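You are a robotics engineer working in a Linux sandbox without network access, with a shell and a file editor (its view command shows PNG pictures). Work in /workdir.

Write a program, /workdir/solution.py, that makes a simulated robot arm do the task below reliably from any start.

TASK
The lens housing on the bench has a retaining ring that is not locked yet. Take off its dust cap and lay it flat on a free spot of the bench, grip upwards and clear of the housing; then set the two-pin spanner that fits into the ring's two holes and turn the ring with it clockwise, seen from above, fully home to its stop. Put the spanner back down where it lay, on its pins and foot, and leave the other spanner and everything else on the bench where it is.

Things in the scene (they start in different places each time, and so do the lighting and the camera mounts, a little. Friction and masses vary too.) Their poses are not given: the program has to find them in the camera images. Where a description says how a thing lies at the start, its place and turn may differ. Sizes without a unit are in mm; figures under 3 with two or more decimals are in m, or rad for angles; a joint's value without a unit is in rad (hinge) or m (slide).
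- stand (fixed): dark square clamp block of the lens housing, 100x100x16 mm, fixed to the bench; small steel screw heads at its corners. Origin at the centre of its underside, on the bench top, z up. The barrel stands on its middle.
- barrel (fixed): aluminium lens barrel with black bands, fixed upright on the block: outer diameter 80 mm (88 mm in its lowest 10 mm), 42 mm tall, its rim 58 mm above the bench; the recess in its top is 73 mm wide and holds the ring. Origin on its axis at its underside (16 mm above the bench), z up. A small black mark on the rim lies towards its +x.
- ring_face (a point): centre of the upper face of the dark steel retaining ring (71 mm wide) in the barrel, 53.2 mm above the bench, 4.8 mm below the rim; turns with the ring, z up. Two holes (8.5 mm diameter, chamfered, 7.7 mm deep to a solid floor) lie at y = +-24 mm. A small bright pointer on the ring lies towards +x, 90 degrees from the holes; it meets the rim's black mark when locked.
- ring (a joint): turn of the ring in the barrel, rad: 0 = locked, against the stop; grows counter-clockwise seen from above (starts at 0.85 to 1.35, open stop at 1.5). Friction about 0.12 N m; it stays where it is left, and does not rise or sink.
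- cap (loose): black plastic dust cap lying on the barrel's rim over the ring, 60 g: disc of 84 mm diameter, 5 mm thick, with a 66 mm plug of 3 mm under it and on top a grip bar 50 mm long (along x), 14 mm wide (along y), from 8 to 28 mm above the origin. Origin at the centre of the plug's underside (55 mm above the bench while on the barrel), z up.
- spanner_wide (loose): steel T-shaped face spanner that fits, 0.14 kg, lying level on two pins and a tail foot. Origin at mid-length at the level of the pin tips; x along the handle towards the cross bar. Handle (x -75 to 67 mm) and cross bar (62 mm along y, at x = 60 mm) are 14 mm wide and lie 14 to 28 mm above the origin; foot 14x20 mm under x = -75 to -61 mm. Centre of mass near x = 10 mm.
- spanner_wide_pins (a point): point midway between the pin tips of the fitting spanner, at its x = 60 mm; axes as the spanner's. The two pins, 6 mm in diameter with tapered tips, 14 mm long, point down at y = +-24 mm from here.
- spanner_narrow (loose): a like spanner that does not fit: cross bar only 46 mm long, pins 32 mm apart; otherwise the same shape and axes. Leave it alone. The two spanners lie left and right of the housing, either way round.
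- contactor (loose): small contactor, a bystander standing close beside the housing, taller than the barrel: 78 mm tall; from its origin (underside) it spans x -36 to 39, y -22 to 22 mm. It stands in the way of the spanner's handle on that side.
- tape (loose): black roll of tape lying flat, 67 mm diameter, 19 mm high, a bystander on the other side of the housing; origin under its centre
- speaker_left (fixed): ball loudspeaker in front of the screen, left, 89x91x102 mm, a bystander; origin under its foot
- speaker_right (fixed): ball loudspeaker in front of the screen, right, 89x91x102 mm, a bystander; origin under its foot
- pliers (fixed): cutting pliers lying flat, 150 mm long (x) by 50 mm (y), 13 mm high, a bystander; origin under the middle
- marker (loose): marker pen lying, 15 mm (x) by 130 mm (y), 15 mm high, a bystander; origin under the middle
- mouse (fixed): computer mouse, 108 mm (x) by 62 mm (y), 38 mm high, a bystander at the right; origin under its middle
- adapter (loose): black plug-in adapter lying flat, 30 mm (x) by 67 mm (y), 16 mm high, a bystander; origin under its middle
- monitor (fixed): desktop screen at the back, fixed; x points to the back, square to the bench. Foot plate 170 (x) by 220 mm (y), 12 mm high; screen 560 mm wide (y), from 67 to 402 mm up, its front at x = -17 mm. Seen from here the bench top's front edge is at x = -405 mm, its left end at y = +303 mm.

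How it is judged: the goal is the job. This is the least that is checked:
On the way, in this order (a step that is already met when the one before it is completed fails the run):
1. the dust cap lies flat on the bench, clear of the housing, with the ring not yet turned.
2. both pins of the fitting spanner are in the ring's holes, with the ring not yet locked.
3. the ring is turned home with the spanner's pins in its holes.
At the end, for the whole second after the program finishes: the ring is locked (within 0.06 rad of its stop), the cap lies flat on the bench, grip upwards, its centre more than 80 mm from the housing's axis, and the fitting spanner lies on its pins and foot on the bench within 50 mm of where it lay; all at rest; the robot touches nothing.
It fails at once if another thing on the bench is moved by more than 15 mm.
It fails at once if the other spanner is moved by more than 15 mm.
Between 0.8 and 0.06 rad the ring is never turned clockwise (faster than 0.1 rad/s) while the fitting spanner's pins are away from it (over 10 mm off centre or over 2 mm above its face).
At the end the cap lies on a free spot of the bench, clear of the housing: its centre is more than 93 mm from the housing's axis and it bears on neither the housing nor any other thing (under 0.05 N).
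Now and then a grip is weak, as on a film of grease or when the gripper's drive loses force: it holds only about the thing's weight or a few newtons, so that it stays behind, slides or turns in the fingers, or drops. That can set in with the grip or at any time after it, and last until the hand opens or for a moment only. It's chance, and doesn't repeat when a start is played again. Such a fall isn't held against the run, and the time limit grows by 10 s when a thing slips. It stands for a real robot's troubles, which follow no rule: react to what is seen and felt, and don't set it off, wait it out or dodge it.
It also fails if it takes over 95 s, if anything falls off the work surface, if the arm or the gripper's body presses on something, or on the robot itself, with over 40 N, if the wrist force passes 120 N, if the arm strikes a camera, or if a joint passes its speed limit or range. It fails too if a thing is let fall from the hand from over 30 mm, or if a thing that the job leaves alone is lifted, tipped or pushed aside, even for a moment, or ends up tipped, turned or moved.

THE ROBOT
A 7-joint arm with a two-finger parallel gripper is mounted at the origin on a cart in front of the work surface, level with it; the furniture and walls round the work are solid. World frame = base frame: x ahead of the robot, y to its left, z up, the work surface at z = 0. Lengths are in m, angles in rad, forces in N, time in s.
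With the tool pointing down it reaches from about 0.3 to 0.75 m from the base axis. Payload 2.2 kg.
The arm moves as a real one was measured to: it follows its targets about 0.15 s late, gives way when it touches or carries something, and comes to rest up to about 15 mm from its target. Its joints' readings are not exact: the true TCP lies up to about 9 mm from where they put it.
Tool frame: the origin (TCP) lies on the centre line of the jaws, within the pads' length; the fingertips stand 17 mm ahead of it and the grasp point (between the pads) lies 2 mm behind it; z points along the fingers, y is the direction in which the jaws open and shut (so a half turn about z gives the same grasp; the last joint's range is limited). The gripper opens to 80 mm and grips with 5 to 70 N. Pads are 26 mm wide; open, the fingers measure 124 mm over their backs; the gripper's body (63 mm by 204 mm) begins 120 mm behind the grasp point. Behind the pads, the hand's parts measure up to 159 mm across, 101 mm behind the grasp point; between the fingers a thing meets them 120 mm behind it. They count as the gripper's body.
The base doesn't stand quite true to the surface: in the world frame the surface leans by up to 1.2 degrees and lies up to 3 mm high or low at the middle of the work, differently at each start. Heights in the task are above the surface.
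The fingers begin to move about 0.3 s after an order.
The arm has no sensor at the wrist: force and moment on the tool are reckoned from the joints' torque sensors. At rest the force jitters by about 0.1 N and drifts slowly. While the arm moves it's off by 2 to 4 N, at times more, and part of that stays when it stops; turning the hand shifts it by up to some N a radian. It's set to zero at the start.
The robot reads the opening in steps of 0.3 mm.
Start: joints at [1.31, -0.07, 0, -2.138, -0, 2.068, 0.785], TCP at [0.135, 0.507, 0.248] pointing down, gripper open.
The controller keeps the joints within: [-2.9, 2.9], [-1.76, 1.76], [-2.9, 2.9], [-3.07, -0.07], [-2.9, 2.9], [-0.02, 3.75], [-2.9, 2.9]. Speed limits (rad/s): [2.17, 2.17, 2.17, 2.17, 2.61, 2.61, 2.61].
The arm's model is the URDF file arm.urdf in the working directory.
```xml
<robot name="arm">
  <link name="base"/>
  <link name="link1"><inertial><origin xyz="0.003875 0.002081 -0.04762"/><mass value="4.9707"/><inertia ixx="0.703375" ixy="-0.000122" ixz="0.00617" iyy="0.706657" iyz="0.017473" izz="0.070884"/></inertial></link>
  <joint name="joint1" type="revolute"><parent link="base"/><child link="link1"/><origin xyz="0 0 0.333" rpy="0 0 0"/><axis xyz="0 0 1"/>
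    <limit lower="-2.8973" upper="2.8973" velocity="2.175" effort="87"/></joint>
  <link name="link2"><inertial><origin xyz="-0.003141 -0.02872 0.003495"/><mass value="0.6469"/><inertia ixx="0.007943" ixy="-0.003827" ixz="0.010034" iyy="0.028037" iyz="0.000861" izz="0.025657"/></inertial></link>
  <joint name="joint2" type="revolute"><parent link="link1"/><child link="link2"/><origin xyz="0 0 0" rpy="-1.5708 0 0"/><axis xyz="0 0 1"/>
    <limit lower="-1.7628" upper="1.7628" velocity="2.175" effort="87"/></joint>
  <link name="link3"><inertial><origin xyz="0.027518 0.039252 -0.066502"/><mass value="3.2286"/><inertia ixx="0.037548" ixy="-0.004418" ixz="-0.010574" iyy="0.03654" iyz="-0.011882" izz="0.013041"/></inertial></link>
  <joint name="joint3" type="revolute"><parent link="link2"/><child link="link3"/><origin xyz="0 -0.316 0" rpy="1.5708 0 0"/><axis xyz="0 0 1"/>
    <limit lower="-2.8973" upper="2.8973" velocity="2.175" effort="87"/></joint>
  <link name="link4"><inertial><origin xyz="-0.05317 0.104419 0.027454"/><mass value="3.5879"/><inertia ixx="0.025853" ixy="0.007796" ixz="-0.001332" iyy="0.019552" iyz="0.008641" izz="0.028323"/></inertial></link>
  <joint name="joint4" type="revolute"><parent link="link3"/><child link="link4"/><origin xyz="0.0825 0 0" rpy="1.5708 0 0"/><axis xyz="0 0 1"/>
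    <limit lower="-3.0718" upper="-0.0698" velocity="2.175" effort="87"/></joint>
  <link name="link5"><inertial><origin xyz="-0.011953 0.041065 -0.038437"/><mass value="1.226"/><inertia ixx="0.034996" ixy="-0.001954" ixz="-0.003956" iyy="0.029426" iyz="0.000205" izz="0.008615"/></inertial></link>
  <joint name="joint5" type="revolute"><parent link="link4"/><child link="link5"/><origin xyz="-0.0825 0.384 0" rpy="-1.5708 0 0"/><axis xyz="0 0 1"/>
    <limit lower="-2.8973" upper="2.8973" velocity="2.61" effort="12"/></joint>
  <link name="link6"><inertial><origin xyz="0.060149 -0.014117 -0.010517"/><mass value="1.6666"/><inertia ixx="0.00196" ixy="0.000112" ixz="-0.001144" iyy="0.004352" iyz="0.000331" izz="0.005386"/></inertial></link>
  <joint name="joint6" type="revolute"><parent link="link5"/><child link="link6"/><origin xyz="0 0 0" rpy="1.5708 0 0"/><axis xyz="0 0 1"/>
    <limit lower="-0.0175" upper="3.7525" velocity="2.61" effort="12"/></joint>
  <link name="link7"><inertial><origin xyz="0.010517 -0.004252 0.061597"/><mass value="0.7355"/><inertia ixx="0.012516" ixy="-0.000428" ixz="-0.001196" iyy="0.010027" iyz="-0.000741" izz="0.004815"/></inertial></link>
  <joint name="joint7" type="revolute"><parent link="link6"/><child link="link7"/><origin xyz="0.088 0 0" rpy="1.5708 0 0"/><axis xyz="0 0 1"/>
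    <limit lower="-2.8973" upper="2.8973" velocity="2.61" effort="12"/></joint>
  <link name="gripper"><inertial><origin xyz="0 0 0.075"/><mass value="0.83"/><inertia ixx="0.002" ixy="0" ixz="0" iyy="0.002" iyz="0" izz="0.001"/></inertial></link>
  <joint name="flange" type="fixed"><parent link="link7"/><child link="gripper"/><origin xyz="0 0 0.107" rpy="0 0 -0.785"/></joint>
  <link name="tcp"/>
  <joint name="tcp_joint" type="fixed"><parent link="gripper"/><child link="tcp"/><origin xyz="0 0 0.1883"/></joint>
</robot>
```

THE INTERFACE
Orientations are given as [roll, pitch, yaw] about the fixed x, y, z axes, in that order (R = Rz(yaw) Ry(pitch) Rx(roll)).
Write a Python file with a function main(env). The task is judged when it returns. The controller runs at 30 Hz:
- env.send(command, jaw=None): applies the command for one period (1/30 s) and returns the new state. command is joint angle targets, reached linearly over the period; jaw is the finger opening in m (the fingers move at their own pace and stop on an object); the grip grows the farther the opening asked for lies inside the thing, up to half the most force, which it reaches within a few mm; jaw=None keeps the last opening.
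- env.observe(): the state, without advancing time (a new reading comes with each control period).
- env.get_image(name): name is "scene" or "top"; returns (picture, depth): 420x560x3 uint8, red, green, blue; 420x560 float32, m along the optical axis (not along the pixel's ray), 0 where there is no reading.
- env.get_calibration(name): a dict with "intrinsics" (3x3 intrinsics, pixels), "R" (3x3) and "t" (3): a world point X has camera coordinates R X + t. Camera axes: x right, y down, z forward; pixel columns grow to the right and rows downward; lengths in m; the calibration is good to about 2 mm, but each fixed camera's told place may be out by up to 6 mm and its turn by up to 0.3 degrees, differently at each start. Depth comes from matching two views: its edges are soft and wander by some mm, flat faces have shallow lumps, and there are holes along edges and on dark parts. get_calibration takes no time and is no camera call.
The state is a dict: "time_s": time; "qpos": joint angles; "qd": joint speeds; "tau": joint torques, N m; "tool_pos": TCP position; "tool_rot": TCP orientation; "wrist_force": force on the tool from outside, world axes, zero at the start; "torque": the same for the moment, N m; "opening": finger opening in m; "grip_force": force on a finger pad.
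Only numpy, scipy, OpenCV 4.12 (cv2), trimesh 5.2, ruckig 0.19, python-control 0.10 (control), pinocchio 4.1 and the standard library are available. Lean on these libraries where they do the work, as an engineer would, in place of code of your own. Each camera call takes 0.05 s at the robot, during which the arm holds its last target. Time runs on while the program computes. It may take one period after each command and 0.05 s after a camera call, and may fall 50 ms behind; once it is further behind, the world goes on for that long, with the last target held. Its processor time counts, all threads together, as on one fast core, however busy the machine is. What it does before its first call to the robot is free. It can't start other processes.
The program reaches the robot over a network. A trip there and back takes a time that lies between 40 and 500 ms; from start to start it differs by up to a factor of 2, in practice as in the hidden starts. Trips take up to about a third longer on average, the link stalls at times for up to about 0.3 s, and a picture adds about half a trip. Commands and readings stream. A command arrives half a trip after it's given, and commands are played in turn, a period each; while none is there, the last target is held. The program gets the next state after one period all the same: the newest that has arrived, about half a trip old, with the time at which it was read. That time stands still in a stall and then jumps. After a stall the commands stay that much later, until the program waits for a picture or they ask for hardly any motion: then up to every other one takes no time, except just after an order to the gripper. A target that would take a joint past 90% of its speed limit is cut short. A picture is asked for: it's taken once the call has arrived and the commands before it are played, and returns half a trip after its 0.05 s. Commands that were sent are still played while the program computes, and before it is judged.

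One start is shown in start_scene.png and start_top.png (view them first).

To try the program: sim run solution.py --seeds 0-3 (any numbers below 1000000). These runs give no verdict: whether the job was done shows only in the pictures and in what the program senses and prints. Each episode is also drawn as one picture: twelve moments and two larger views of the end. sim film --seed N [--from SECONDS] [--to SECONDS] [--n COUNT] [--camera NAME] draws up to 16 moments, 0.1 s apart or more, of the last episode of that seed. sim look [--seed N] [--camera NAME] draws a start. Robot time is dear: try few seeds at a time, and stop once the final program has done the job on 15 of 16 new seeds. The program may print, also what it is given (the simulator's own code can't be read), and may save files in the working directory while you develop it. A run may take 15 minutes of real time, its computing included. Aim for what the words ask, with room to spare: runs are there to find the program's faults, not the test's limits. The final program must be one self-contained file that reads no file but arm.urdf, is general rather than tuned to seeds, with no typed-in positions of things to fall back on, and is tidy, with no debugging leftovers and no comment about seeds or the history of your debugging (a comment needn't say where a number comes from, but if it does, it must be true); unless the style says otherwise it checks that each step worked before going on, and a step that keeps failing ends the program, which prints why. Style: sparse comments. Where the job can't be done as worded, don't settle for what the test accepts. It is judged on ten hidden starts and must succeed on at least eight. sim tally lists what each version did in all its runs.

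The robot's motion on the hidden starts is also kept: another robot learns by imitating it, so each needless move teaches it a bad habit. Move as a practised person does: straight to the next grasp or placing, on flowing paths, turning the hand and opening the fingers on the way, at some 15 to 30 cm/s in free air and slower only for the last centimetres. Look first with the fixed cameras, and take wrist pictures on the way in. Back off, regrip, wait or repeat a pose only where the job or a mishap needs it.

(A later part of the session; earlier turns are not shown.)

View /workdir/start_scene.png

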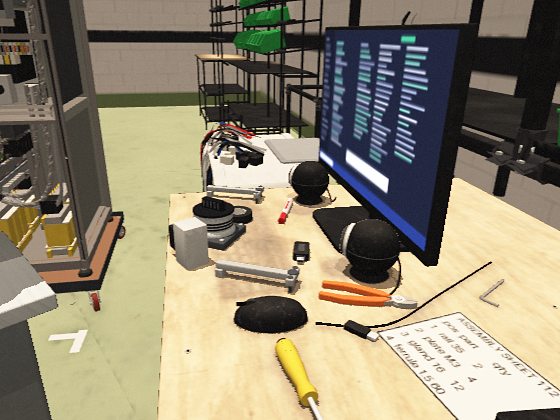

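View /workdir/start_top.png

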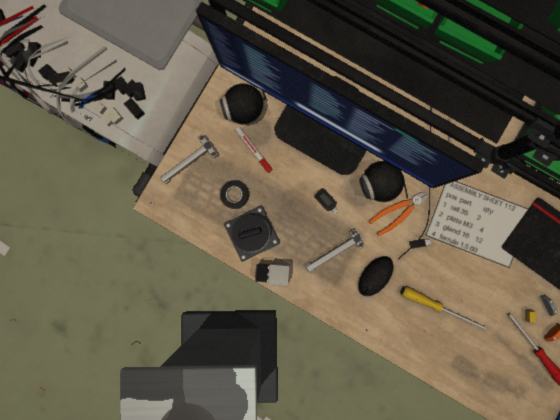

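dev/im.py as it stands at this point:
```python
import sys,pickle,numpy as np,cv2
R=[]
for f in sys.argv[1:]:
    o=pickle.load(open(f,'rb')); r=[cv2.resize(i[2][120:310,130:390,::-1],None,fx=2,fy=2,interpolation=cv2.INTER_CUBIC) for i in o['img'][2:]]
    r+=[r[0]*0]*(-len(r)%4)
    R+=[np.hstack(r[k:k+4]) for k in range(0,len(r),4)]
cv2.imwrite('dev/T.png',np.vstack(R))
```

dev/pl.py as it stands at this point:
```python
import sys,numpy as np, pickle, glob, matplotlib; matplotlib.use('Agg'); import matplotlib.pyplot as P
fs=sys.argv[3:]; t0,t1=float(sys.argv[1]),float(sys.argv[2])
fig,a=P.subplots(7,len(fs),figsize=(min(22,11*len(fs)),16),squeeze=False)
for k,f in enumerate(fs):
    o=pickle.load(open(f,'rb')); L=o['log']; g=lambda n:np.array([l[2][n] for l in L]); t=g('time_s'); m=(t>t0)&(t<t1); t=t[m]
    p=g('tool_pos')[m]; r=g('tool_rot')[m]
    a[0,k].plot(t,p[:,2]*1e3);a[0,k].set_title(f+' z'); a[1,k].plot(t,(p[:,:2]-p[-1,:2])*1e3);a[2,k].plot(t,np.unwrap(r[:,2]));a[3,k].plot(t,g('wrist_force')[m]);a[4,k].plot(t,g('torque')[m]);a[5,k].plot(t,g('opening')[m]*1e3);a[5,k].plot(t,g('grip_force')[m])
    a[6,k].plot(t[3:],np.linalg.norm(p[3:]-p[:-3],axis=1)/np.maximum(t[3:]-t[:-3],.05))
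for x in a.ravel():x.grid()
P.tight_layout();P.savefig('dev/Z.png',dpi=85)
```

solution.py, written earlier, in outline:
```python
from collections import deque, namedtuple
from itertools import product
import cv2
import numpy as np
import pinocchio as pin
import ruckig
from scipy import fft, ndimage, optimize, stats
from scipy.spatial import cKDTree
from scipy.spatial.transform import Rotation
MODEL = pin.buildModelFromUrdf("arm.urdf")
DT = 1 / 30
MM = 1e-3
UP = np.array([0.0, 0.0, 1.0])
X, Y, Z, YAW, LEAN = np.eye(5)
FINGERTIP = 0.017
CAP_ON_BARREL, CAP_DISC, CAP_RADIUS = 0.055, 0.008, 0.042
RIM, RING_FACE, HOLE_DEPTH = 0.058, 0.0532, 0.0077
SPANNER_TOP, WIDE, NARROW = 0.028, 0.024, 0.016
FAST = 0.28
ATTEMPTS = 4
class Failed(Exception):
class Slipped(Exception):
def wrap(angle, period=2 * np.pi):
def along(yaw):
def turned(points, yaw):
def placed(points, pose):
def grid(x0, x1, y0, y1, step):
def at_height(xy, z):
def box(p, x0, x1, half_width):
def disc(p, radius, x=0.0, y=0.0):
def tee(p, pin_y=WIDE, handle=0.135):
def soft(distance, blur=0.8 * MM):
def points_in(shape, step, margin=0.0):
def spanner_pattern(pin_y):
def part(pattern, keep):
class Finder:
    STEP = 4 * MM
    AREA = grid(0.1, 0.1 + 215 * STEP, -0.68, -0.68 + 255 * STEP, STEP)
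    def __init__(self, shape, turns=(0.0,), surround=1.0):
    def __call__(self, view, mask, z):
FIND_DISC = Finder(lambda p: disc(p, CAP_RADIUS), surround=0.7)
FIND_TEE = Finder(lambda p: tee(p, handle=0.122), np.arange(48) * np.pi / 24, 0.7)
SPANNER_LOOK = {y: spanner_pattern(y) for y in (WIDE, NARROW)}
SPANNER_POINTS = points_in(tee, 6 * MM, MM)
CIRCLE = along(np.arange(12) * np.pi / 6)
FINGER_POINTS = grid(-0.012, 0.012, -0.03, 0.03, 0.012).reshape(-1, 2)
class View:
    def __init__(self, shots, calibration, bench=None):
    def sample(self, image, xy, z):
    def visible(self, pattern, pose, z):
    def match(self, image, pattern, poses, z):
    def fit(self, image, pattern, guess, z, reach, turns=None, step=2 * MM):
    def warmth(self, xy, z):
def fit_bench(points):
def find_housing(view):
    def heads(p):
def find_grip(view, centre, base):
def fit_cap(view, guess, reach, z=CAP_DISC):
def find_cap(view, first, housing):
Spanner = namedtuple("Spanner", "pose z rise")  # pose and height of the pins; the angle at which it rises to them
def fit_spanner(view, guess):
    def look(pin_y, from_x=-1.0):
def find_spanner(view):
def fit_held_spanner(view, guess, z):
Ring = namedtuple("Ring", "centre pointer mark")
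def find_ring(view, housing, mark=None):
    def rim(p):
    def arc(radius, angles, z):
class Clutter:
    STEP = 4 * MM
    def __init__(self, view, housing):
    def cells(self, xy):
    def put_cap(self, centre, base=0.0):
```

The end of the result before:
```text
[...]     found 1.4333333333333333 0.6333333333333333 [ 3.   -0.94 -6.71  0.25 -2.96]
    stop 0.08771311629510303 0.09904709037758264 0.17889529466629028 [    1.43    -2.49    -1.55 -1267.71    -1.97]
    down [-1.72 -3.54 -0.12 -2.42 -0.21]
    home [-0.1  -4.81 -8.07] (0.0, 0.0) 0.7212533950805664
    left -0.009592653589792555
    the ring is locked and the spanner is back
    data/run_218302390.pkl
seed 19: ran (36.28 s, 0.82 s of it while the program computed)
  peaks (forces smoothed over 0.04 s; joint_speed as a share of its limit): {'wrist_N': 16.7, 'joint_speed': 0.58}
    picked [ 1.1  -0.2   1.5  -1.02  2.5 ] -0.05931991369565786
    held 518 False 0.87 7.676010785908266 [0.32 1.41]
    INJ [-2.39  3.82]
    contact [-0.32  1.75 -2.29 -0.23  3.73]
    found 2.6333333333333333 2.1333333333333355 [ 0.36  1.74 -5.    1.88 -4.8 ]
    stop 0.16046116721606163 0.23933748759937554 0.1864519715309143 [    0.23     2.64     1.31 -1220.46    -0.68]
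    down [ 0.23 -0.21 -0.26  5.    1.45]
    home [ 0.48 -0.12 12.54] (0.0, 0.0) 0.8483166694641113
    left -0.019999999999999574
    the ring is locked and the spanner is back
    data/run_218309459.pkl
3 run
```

```bash
cd /workdir; python dev/im.py data/run_218207582.pkl; python dev/pl.py 12 40 data/run_218207582.pkl data/run_218309459.pkl
```

View /workdir/dev/T.png

View /workdir/dev/Z.png

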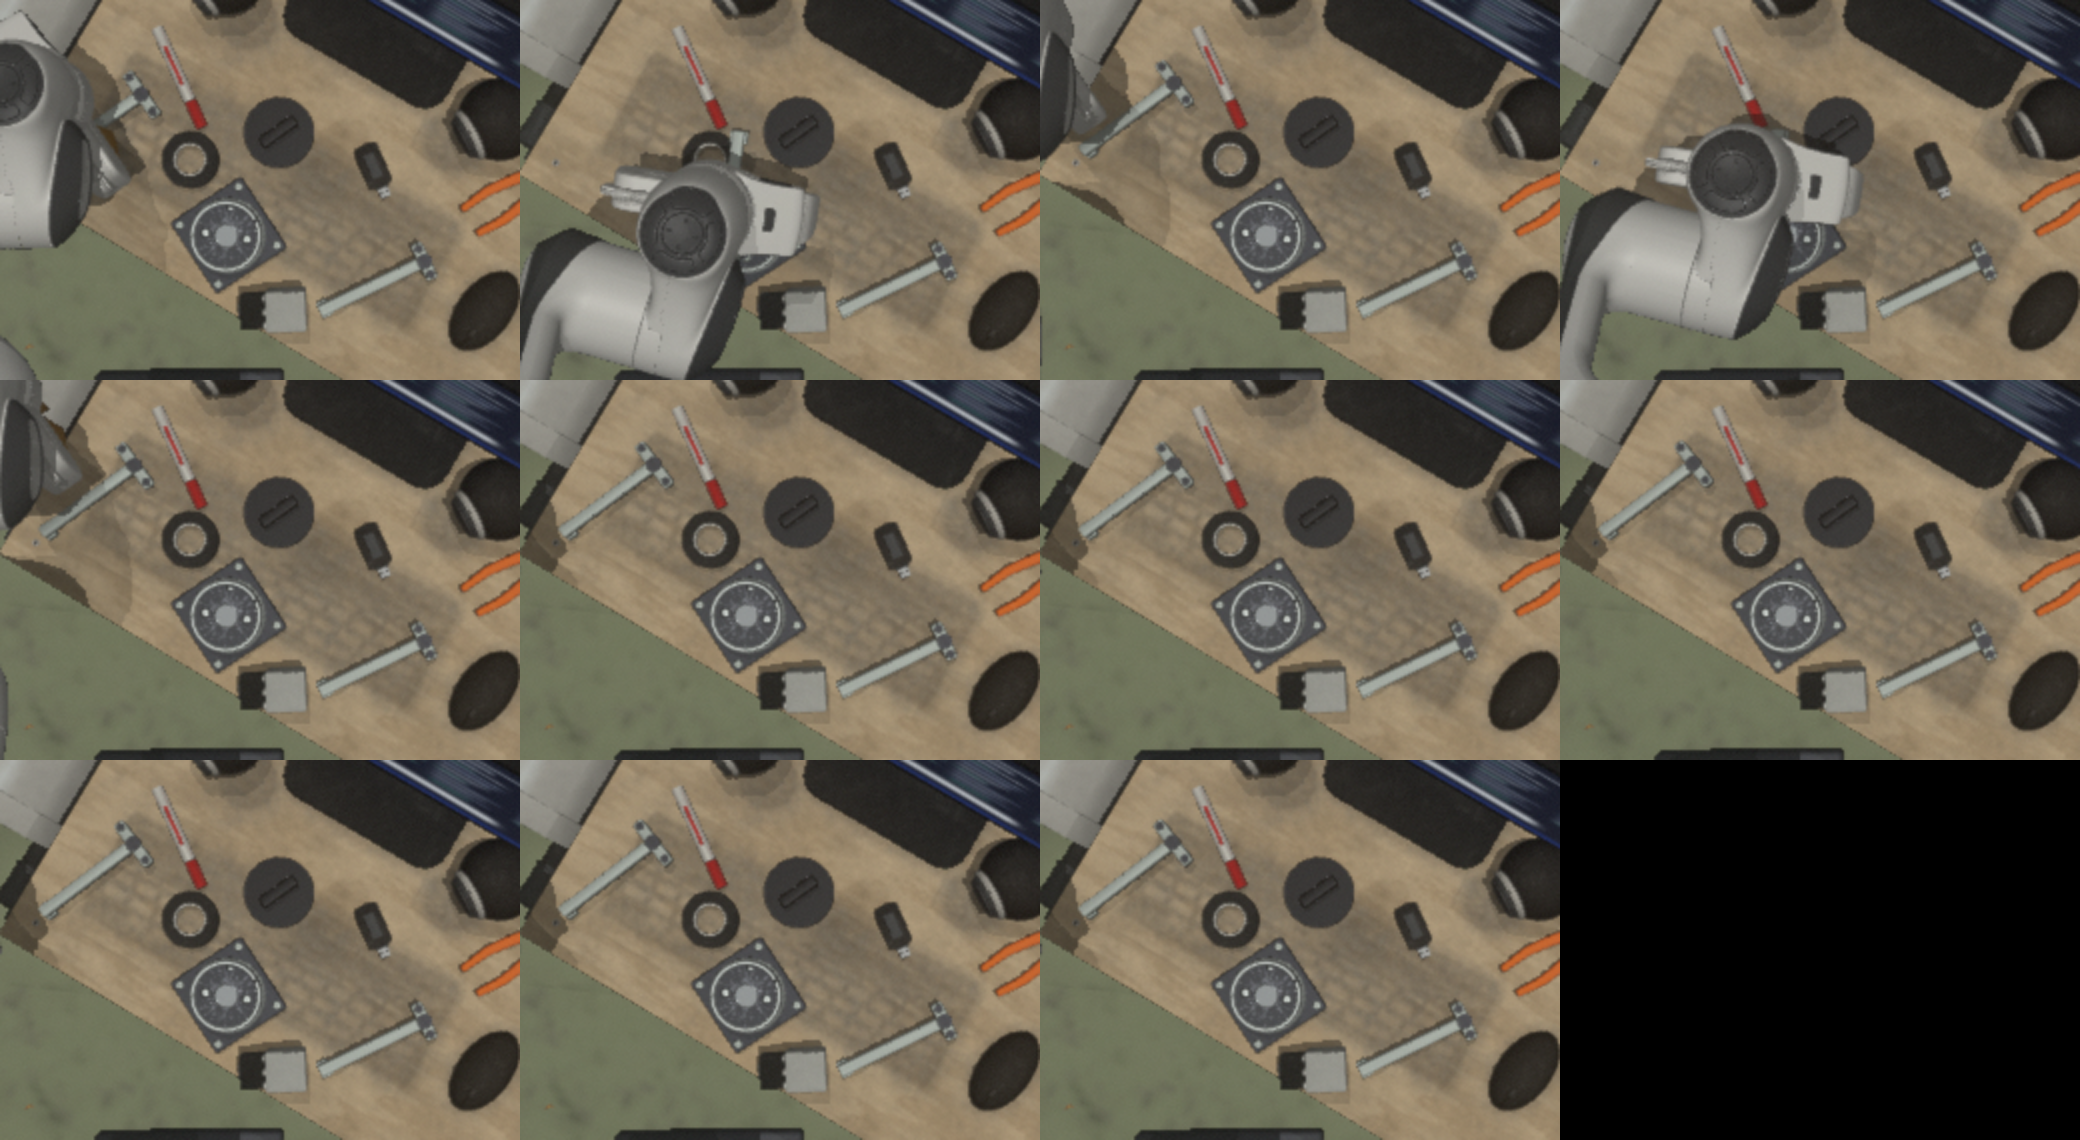

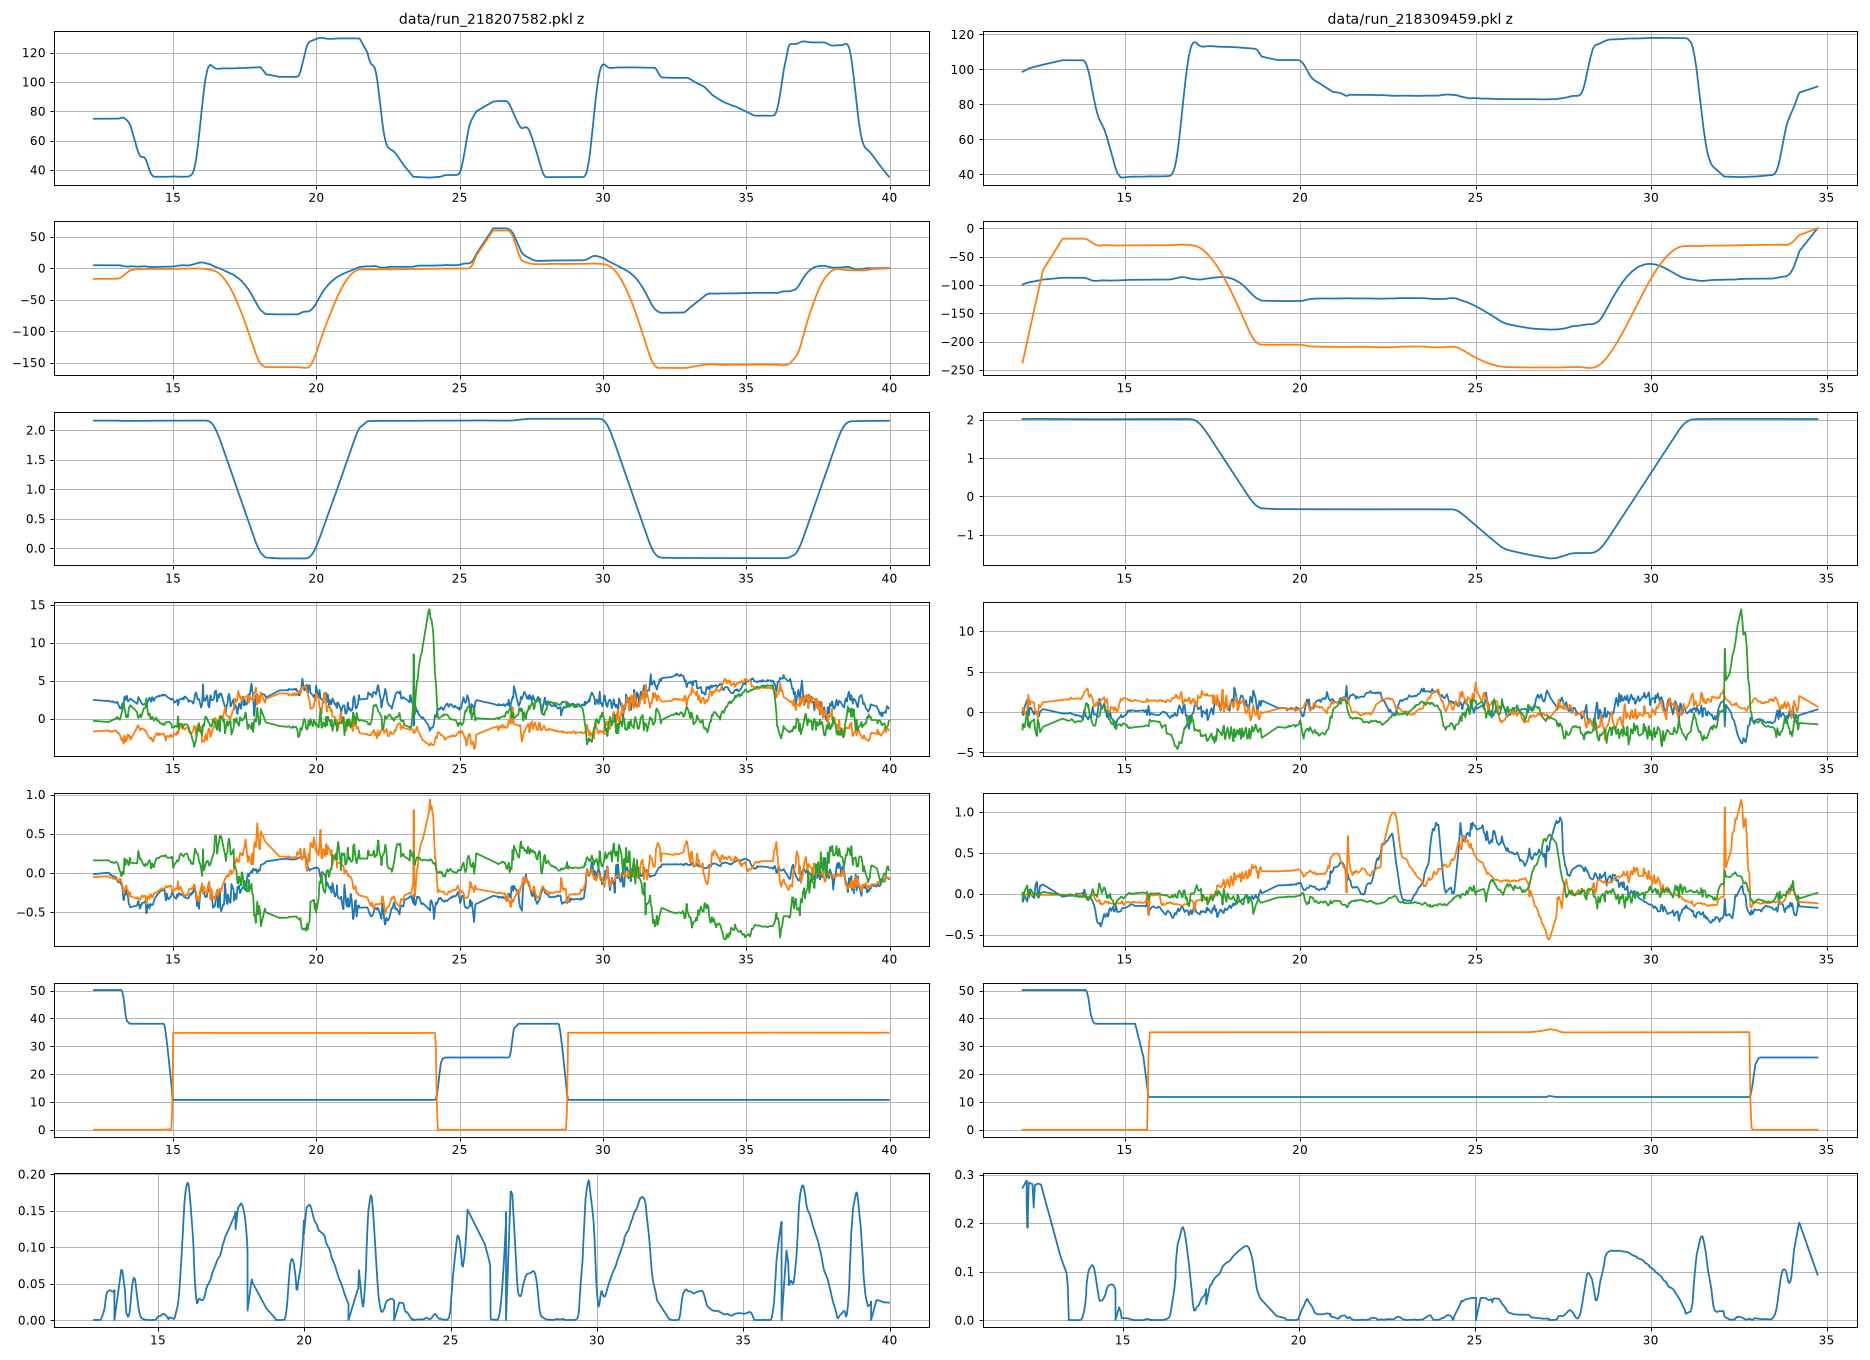

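```bash
cd /workdir; python dev/pl.py 4 16 data/run_218207582.pkl old/run_217924416.pkl; cat > dev/t9.py <<'E'
import sys; sys.path[:0]=['.','dev']
from solution import *
import pickle,glob
np.set_printoptions(precision=1,suppress=True)
for f in ('data/run_218207582.pkl','old/run_217924416.pkl'):
    o=pickle.load(open(f,'rb')); v=View([i[2:] for i in o['img'][:2]],o['cal']['top']); L=o['log']; g=lambda n:np.array([l[2][n] for l in L])
    h=g('grip_force')>20; ch=np.flatnonzero(np.diff(h.astype(int)))
    print(find_housing(v)*1e3,find_spanner(v).pose*1e3)
    for i in ch[:3]: print(g('time_s')[i],v.bench.actInv(g('tool_pos')[i+2])*1e3,g('tool_rot')[i+2]*1e3)
    w=View([o['img'][2][2:]],o['cal']['top'],v.bench); c=fit_cap(w,v.bench.actInv(g('tool_pos')[ch[1]])[:2],.024); print(c[0]*1e3,c[1])
E
python dev/t9.py
```

View /workdir/dev/Z.png

```text
cand 0.83992624 Spanner(pose=array([ 0.6, -0. ,  5.3]), z=0.0, rise=0.0) 0.8989329934120178 True
[ 454.8 -145.5] [ 620.4  -47.3 5301.2]
6.625 [ 454.9 -144.6   78. ] [-3135.8    -3.6  1501.3]
9.975 [ 580.5 -200.1   21.8] [-3139.8    -6.3  2159.6]
14.9667 [588.   15.   28.9] [3140.5 -125.6 2158.8]
[ 573.4 -206. ] 0.9681562781333923
cand 0.83992624 Spanner(pose=array([ 0.6, -0. ,  5.3]), z=0.0, rise=0.0) 0.8989329934120178 True
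[ 454.8 -145.5] [ 620.4  -47.3 5301.2]
6.0333 [ 454.9 -144.6   78. ] [-3135.9    -3.6  1501.3]
9.4417 [ 579.6 -198.9   23. ] [-3139.7    -7.   2160. ]
14.5667 [585.   -4.6  29.1] [3141.4 -125.6 2159.6]
[ 586.  -198.3] 0.9703294634819031
```

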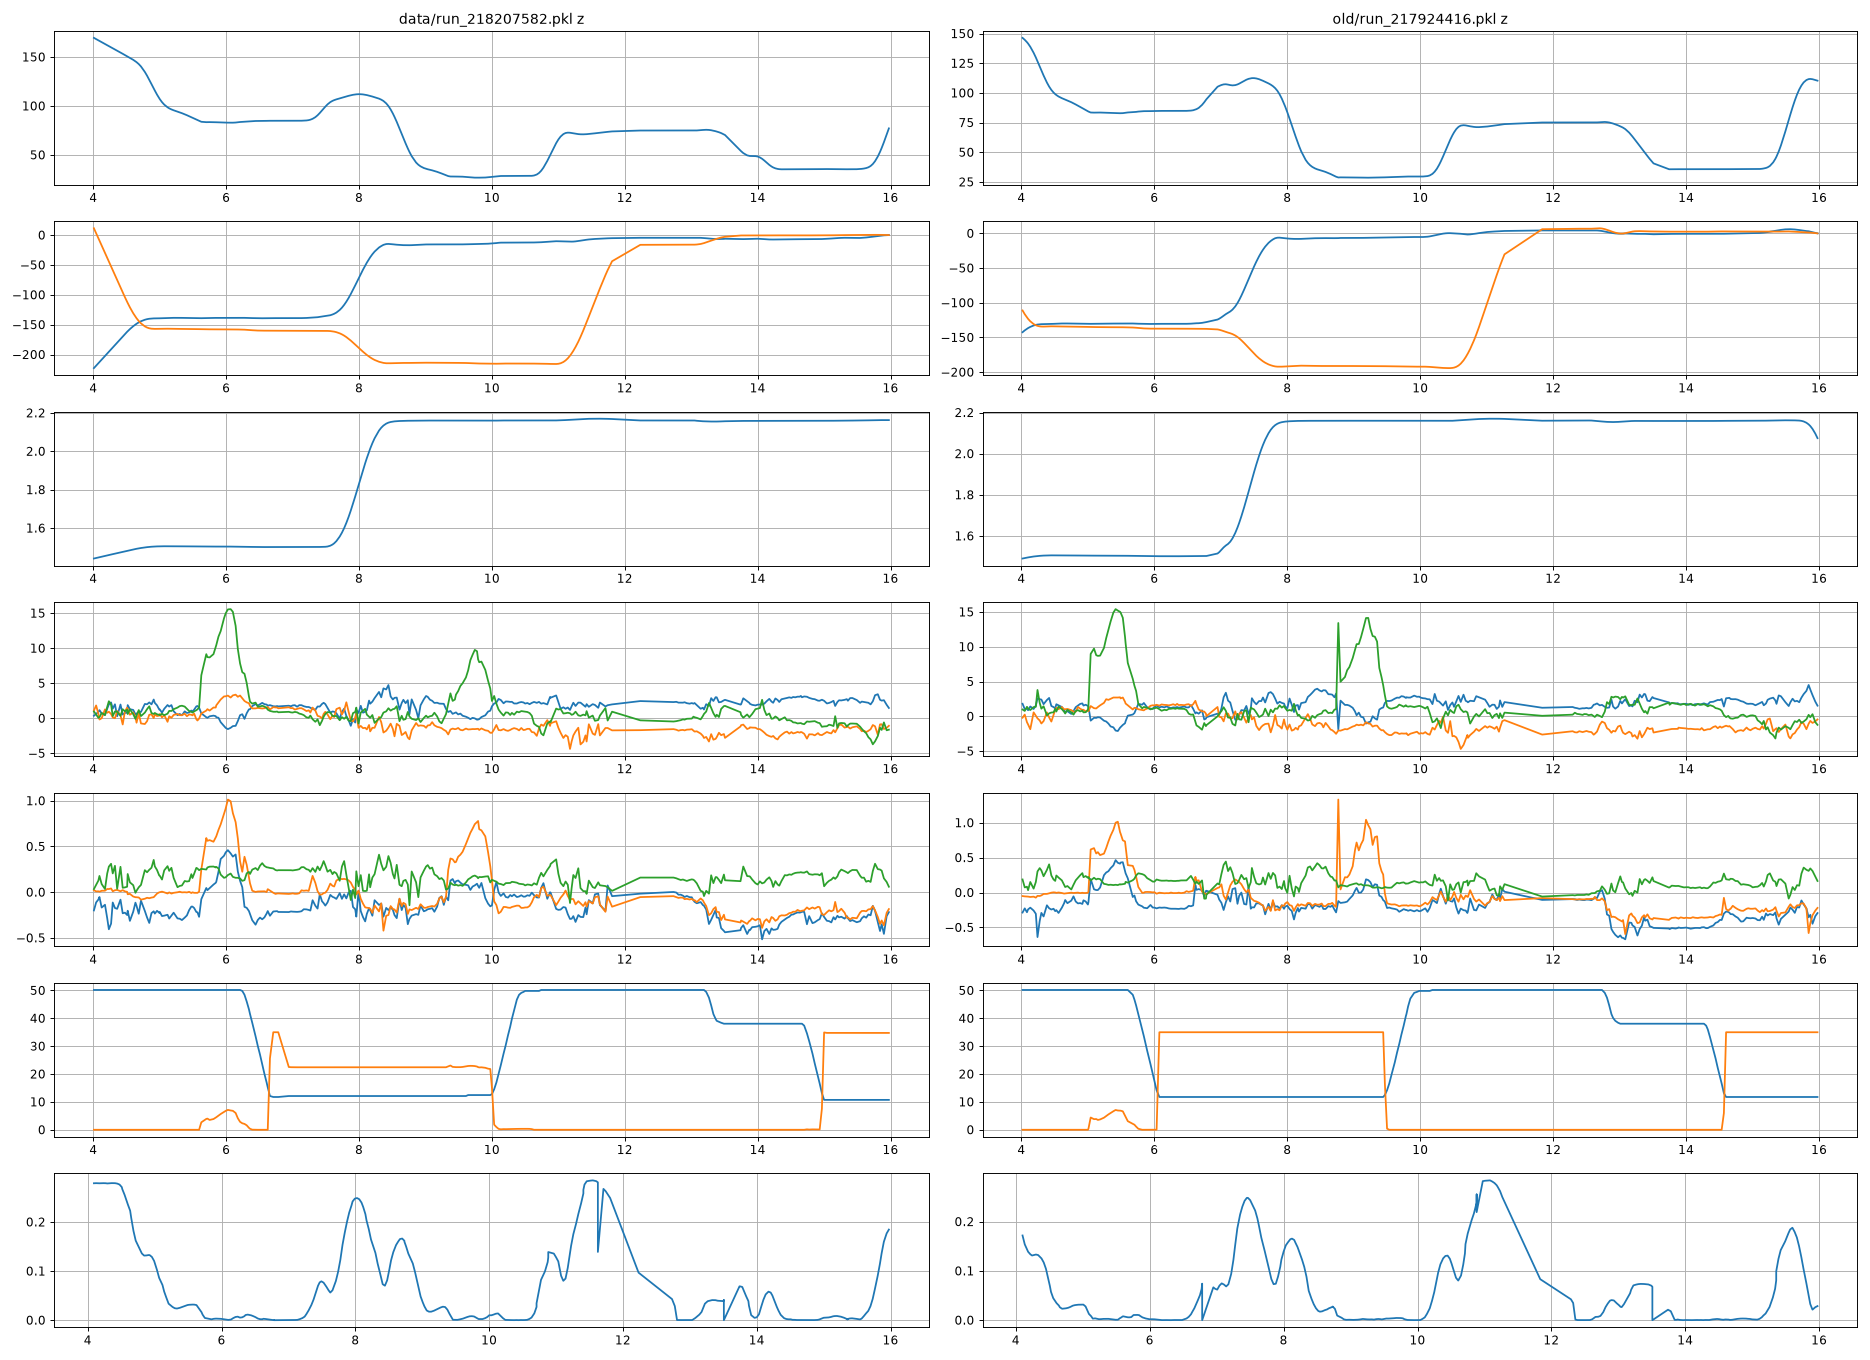

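```bash
cd /workdir; mv data/run_* old/; cat > dev/t10.py <<'E'
import sys; sys.path[:0]=['.','dev']
from solution import *
import pickle,glob,io,contextlib
np.set_printoptions(precision=1,suppress=True,linewidth=150)
d=MODEL.createData(); R=[]; D=[]
for f in sorted(glob.glob('old/run_21[78]*')):
    o=pickle.load(open(f,'rb')); L=o['log']; g=lambda n:np.array([l[2][n] for l in L])
    if len(o['img'])!=5: continue
    v=View([i[2:] for i in o['img'][:2]],o['cal']['top']); ch=np.flatnonzero(np.diff((g('grip_force')>20).astype(int)))
    if len(ch)!=4: continue
    with contextlib.redirect_stdout(io.StringIO()): sp=find_spanner(v).pose
    def hand(i,fr='tcp'):
        pin.framesForwardKinematics(MODEL,d,L[i][2]['qpos']); return v.bench.actInv(d.oMf[MODEL.getFrameId(fr)])
    zo=.08-hand(np.argmax(g('grip_force')>2)+1).translation[2]
    W=[View([i[2:]],o['cal']['top'],v.bench) for i in o['img'][2:]]
    H=hand(ch[3]-1); y=H.rotation[:2,1]; s2=fit_spanner(W[2],sp)[0].pose
    truth=y@(placed([-.06,0],s2)-H.act(.01*UP)[:2])
    H=hand(ch[1]-1); cap=H.rotation[:2,1]@(fit_cap(W[0],H.translation[:2],.024)[0]-H.translation[:2])*np.sign(H.rotation[:2,1]@y)
    out=[]
    for k in (0,1):
        w=W[k]; c=hand(o['img'][2+k][1]+1,'link7').act(np.array([0,0,-.08]))+zo*UP
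        p=points_in(lambda p:.007-abs(disc(p,.033)),.001); L_=np.log(w.grey+8)
        pose,sc=w.fit(L_,(p,soft(-disc(p,.033))),np.r_[c[:2],0],c[2],.018)
        out.append(pose[:2]-c[:2]); hz=np.median(w.sample(w.height,pose[:2]+.015*CIRCLE,c[2]))-c[2]
        if k==0: s0=sc;h0=hz;R.append(np.clip(w.sample(w.colour,placed(grid(-.06,.06,-.06,.06,.0006),pose),c[2])[...,::-1]*1.3,0,255).astype('u1'))
    print(f[-13:],'truth %.1f cap %.1f wrist %.1f'%(truth*1e3,cap*1e3,y@out[0]*1e3),out[0]*1e3,out[1]*1e3,round(s0,2),round(h0*1e3,1)); D.append([truth,cap,y@out[0],*(out[0]-out[1])])
D=np.array(D)*1e3; print(D[:,0].std(),(D[:,1]-D[:,0]).std(),(D[:,2]-D[:,0]).std())
R+=[R[0]*0]*(-len(R)%9); cv2.imwrite('dev/T.png',np.vstack([np.hstack(R[k:k+9]) for k in range(0,len(R),9)]))
E
python dev/t10.py
```

View /workdir/dev/T.png

```text
217171817.pkl truth -3.1 cap -2.4 wrist 2.1 [ 2.2 -2.1] [ 0.7 -0.8] 0.86 -5.8
217173833.pkl truth -6.3 cap -5.5 wrist -4.7 [4.7 2. ] [5. 3.] 0.9 -2.1
217175329.pkl truth 2.5 cap 3.2 wrist 1.8 [-1.7 -0.6] [-3.4  1.7] 0.87 -3.0
217471508.pkl truth -5.9 cap -7.5 wrist -6.6 [7.1 0.1] [7.5 1.8] 0.87 -4.6
217471552.pkl truth -5.1 cap -4.2 wrist -1.3 [ 2.8 -1.3] [-0.2 -1.9] 0.85 -4.9
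217481721.pkl truth 0.8 cap 5.3 wrist -0.4 [ 1.2 -3.5] [ 1.3 -1.7] 0.83 -5.9
217481898.pkl truth -6.4 cap -1.6 wrist -2.5 [2.1 1.3] [ 1.3 -0.5] 0.88 -5.6
217740141.pkl truth -2.2 cap -2.0 wrist -1.6 [1. 2.] [0.7 4.1] 0.87 -3.2
217740616.pkl truth 1.9 cap 5.2 wrist 2.4 [-1.7  5.7] [-1.3  5.6] 0.88 -4.3
217743118.pkl truth 8.3 cap 6.2 wrist 7.3 [-6.9 -2.6] [-5.  -0.7] 0.9 -3.9
217797605.pkl truth -2.4 cap -0.1 wrist -1.7 [1.1 1.7] [1.5 2.5] 0.82 -3.6
217797994.pkl truth -6.2 cap -6.3 wrist -0.8 [ 1.1 -4.7] [-1.9 -2.3] 0.83 -4.6
218162624.pkl truth 8.2 cap 6.2 wrist 7.6 [-7.  -3.3] [-4.9 -0.6] 0.89 -4.2
218300502.pkl truth 4.2 cap 3.7 wrist 4.2 [-5.6  1.8] [-3.6  3.8] 0.91 -2.6
218302390.pkl truth -5.9 cap -6.7 wrist -4.8 [5.4 1.4] [3.8 5. ] 0.9 -3.0
218309459.pkl truth 4.9 cap 7.7 wrist 3.2 [1.7 4. ] [4.  5.3] 0.84 -4.3
5.0901408581124175 2.1072638933822145 2.2489262995713326
```

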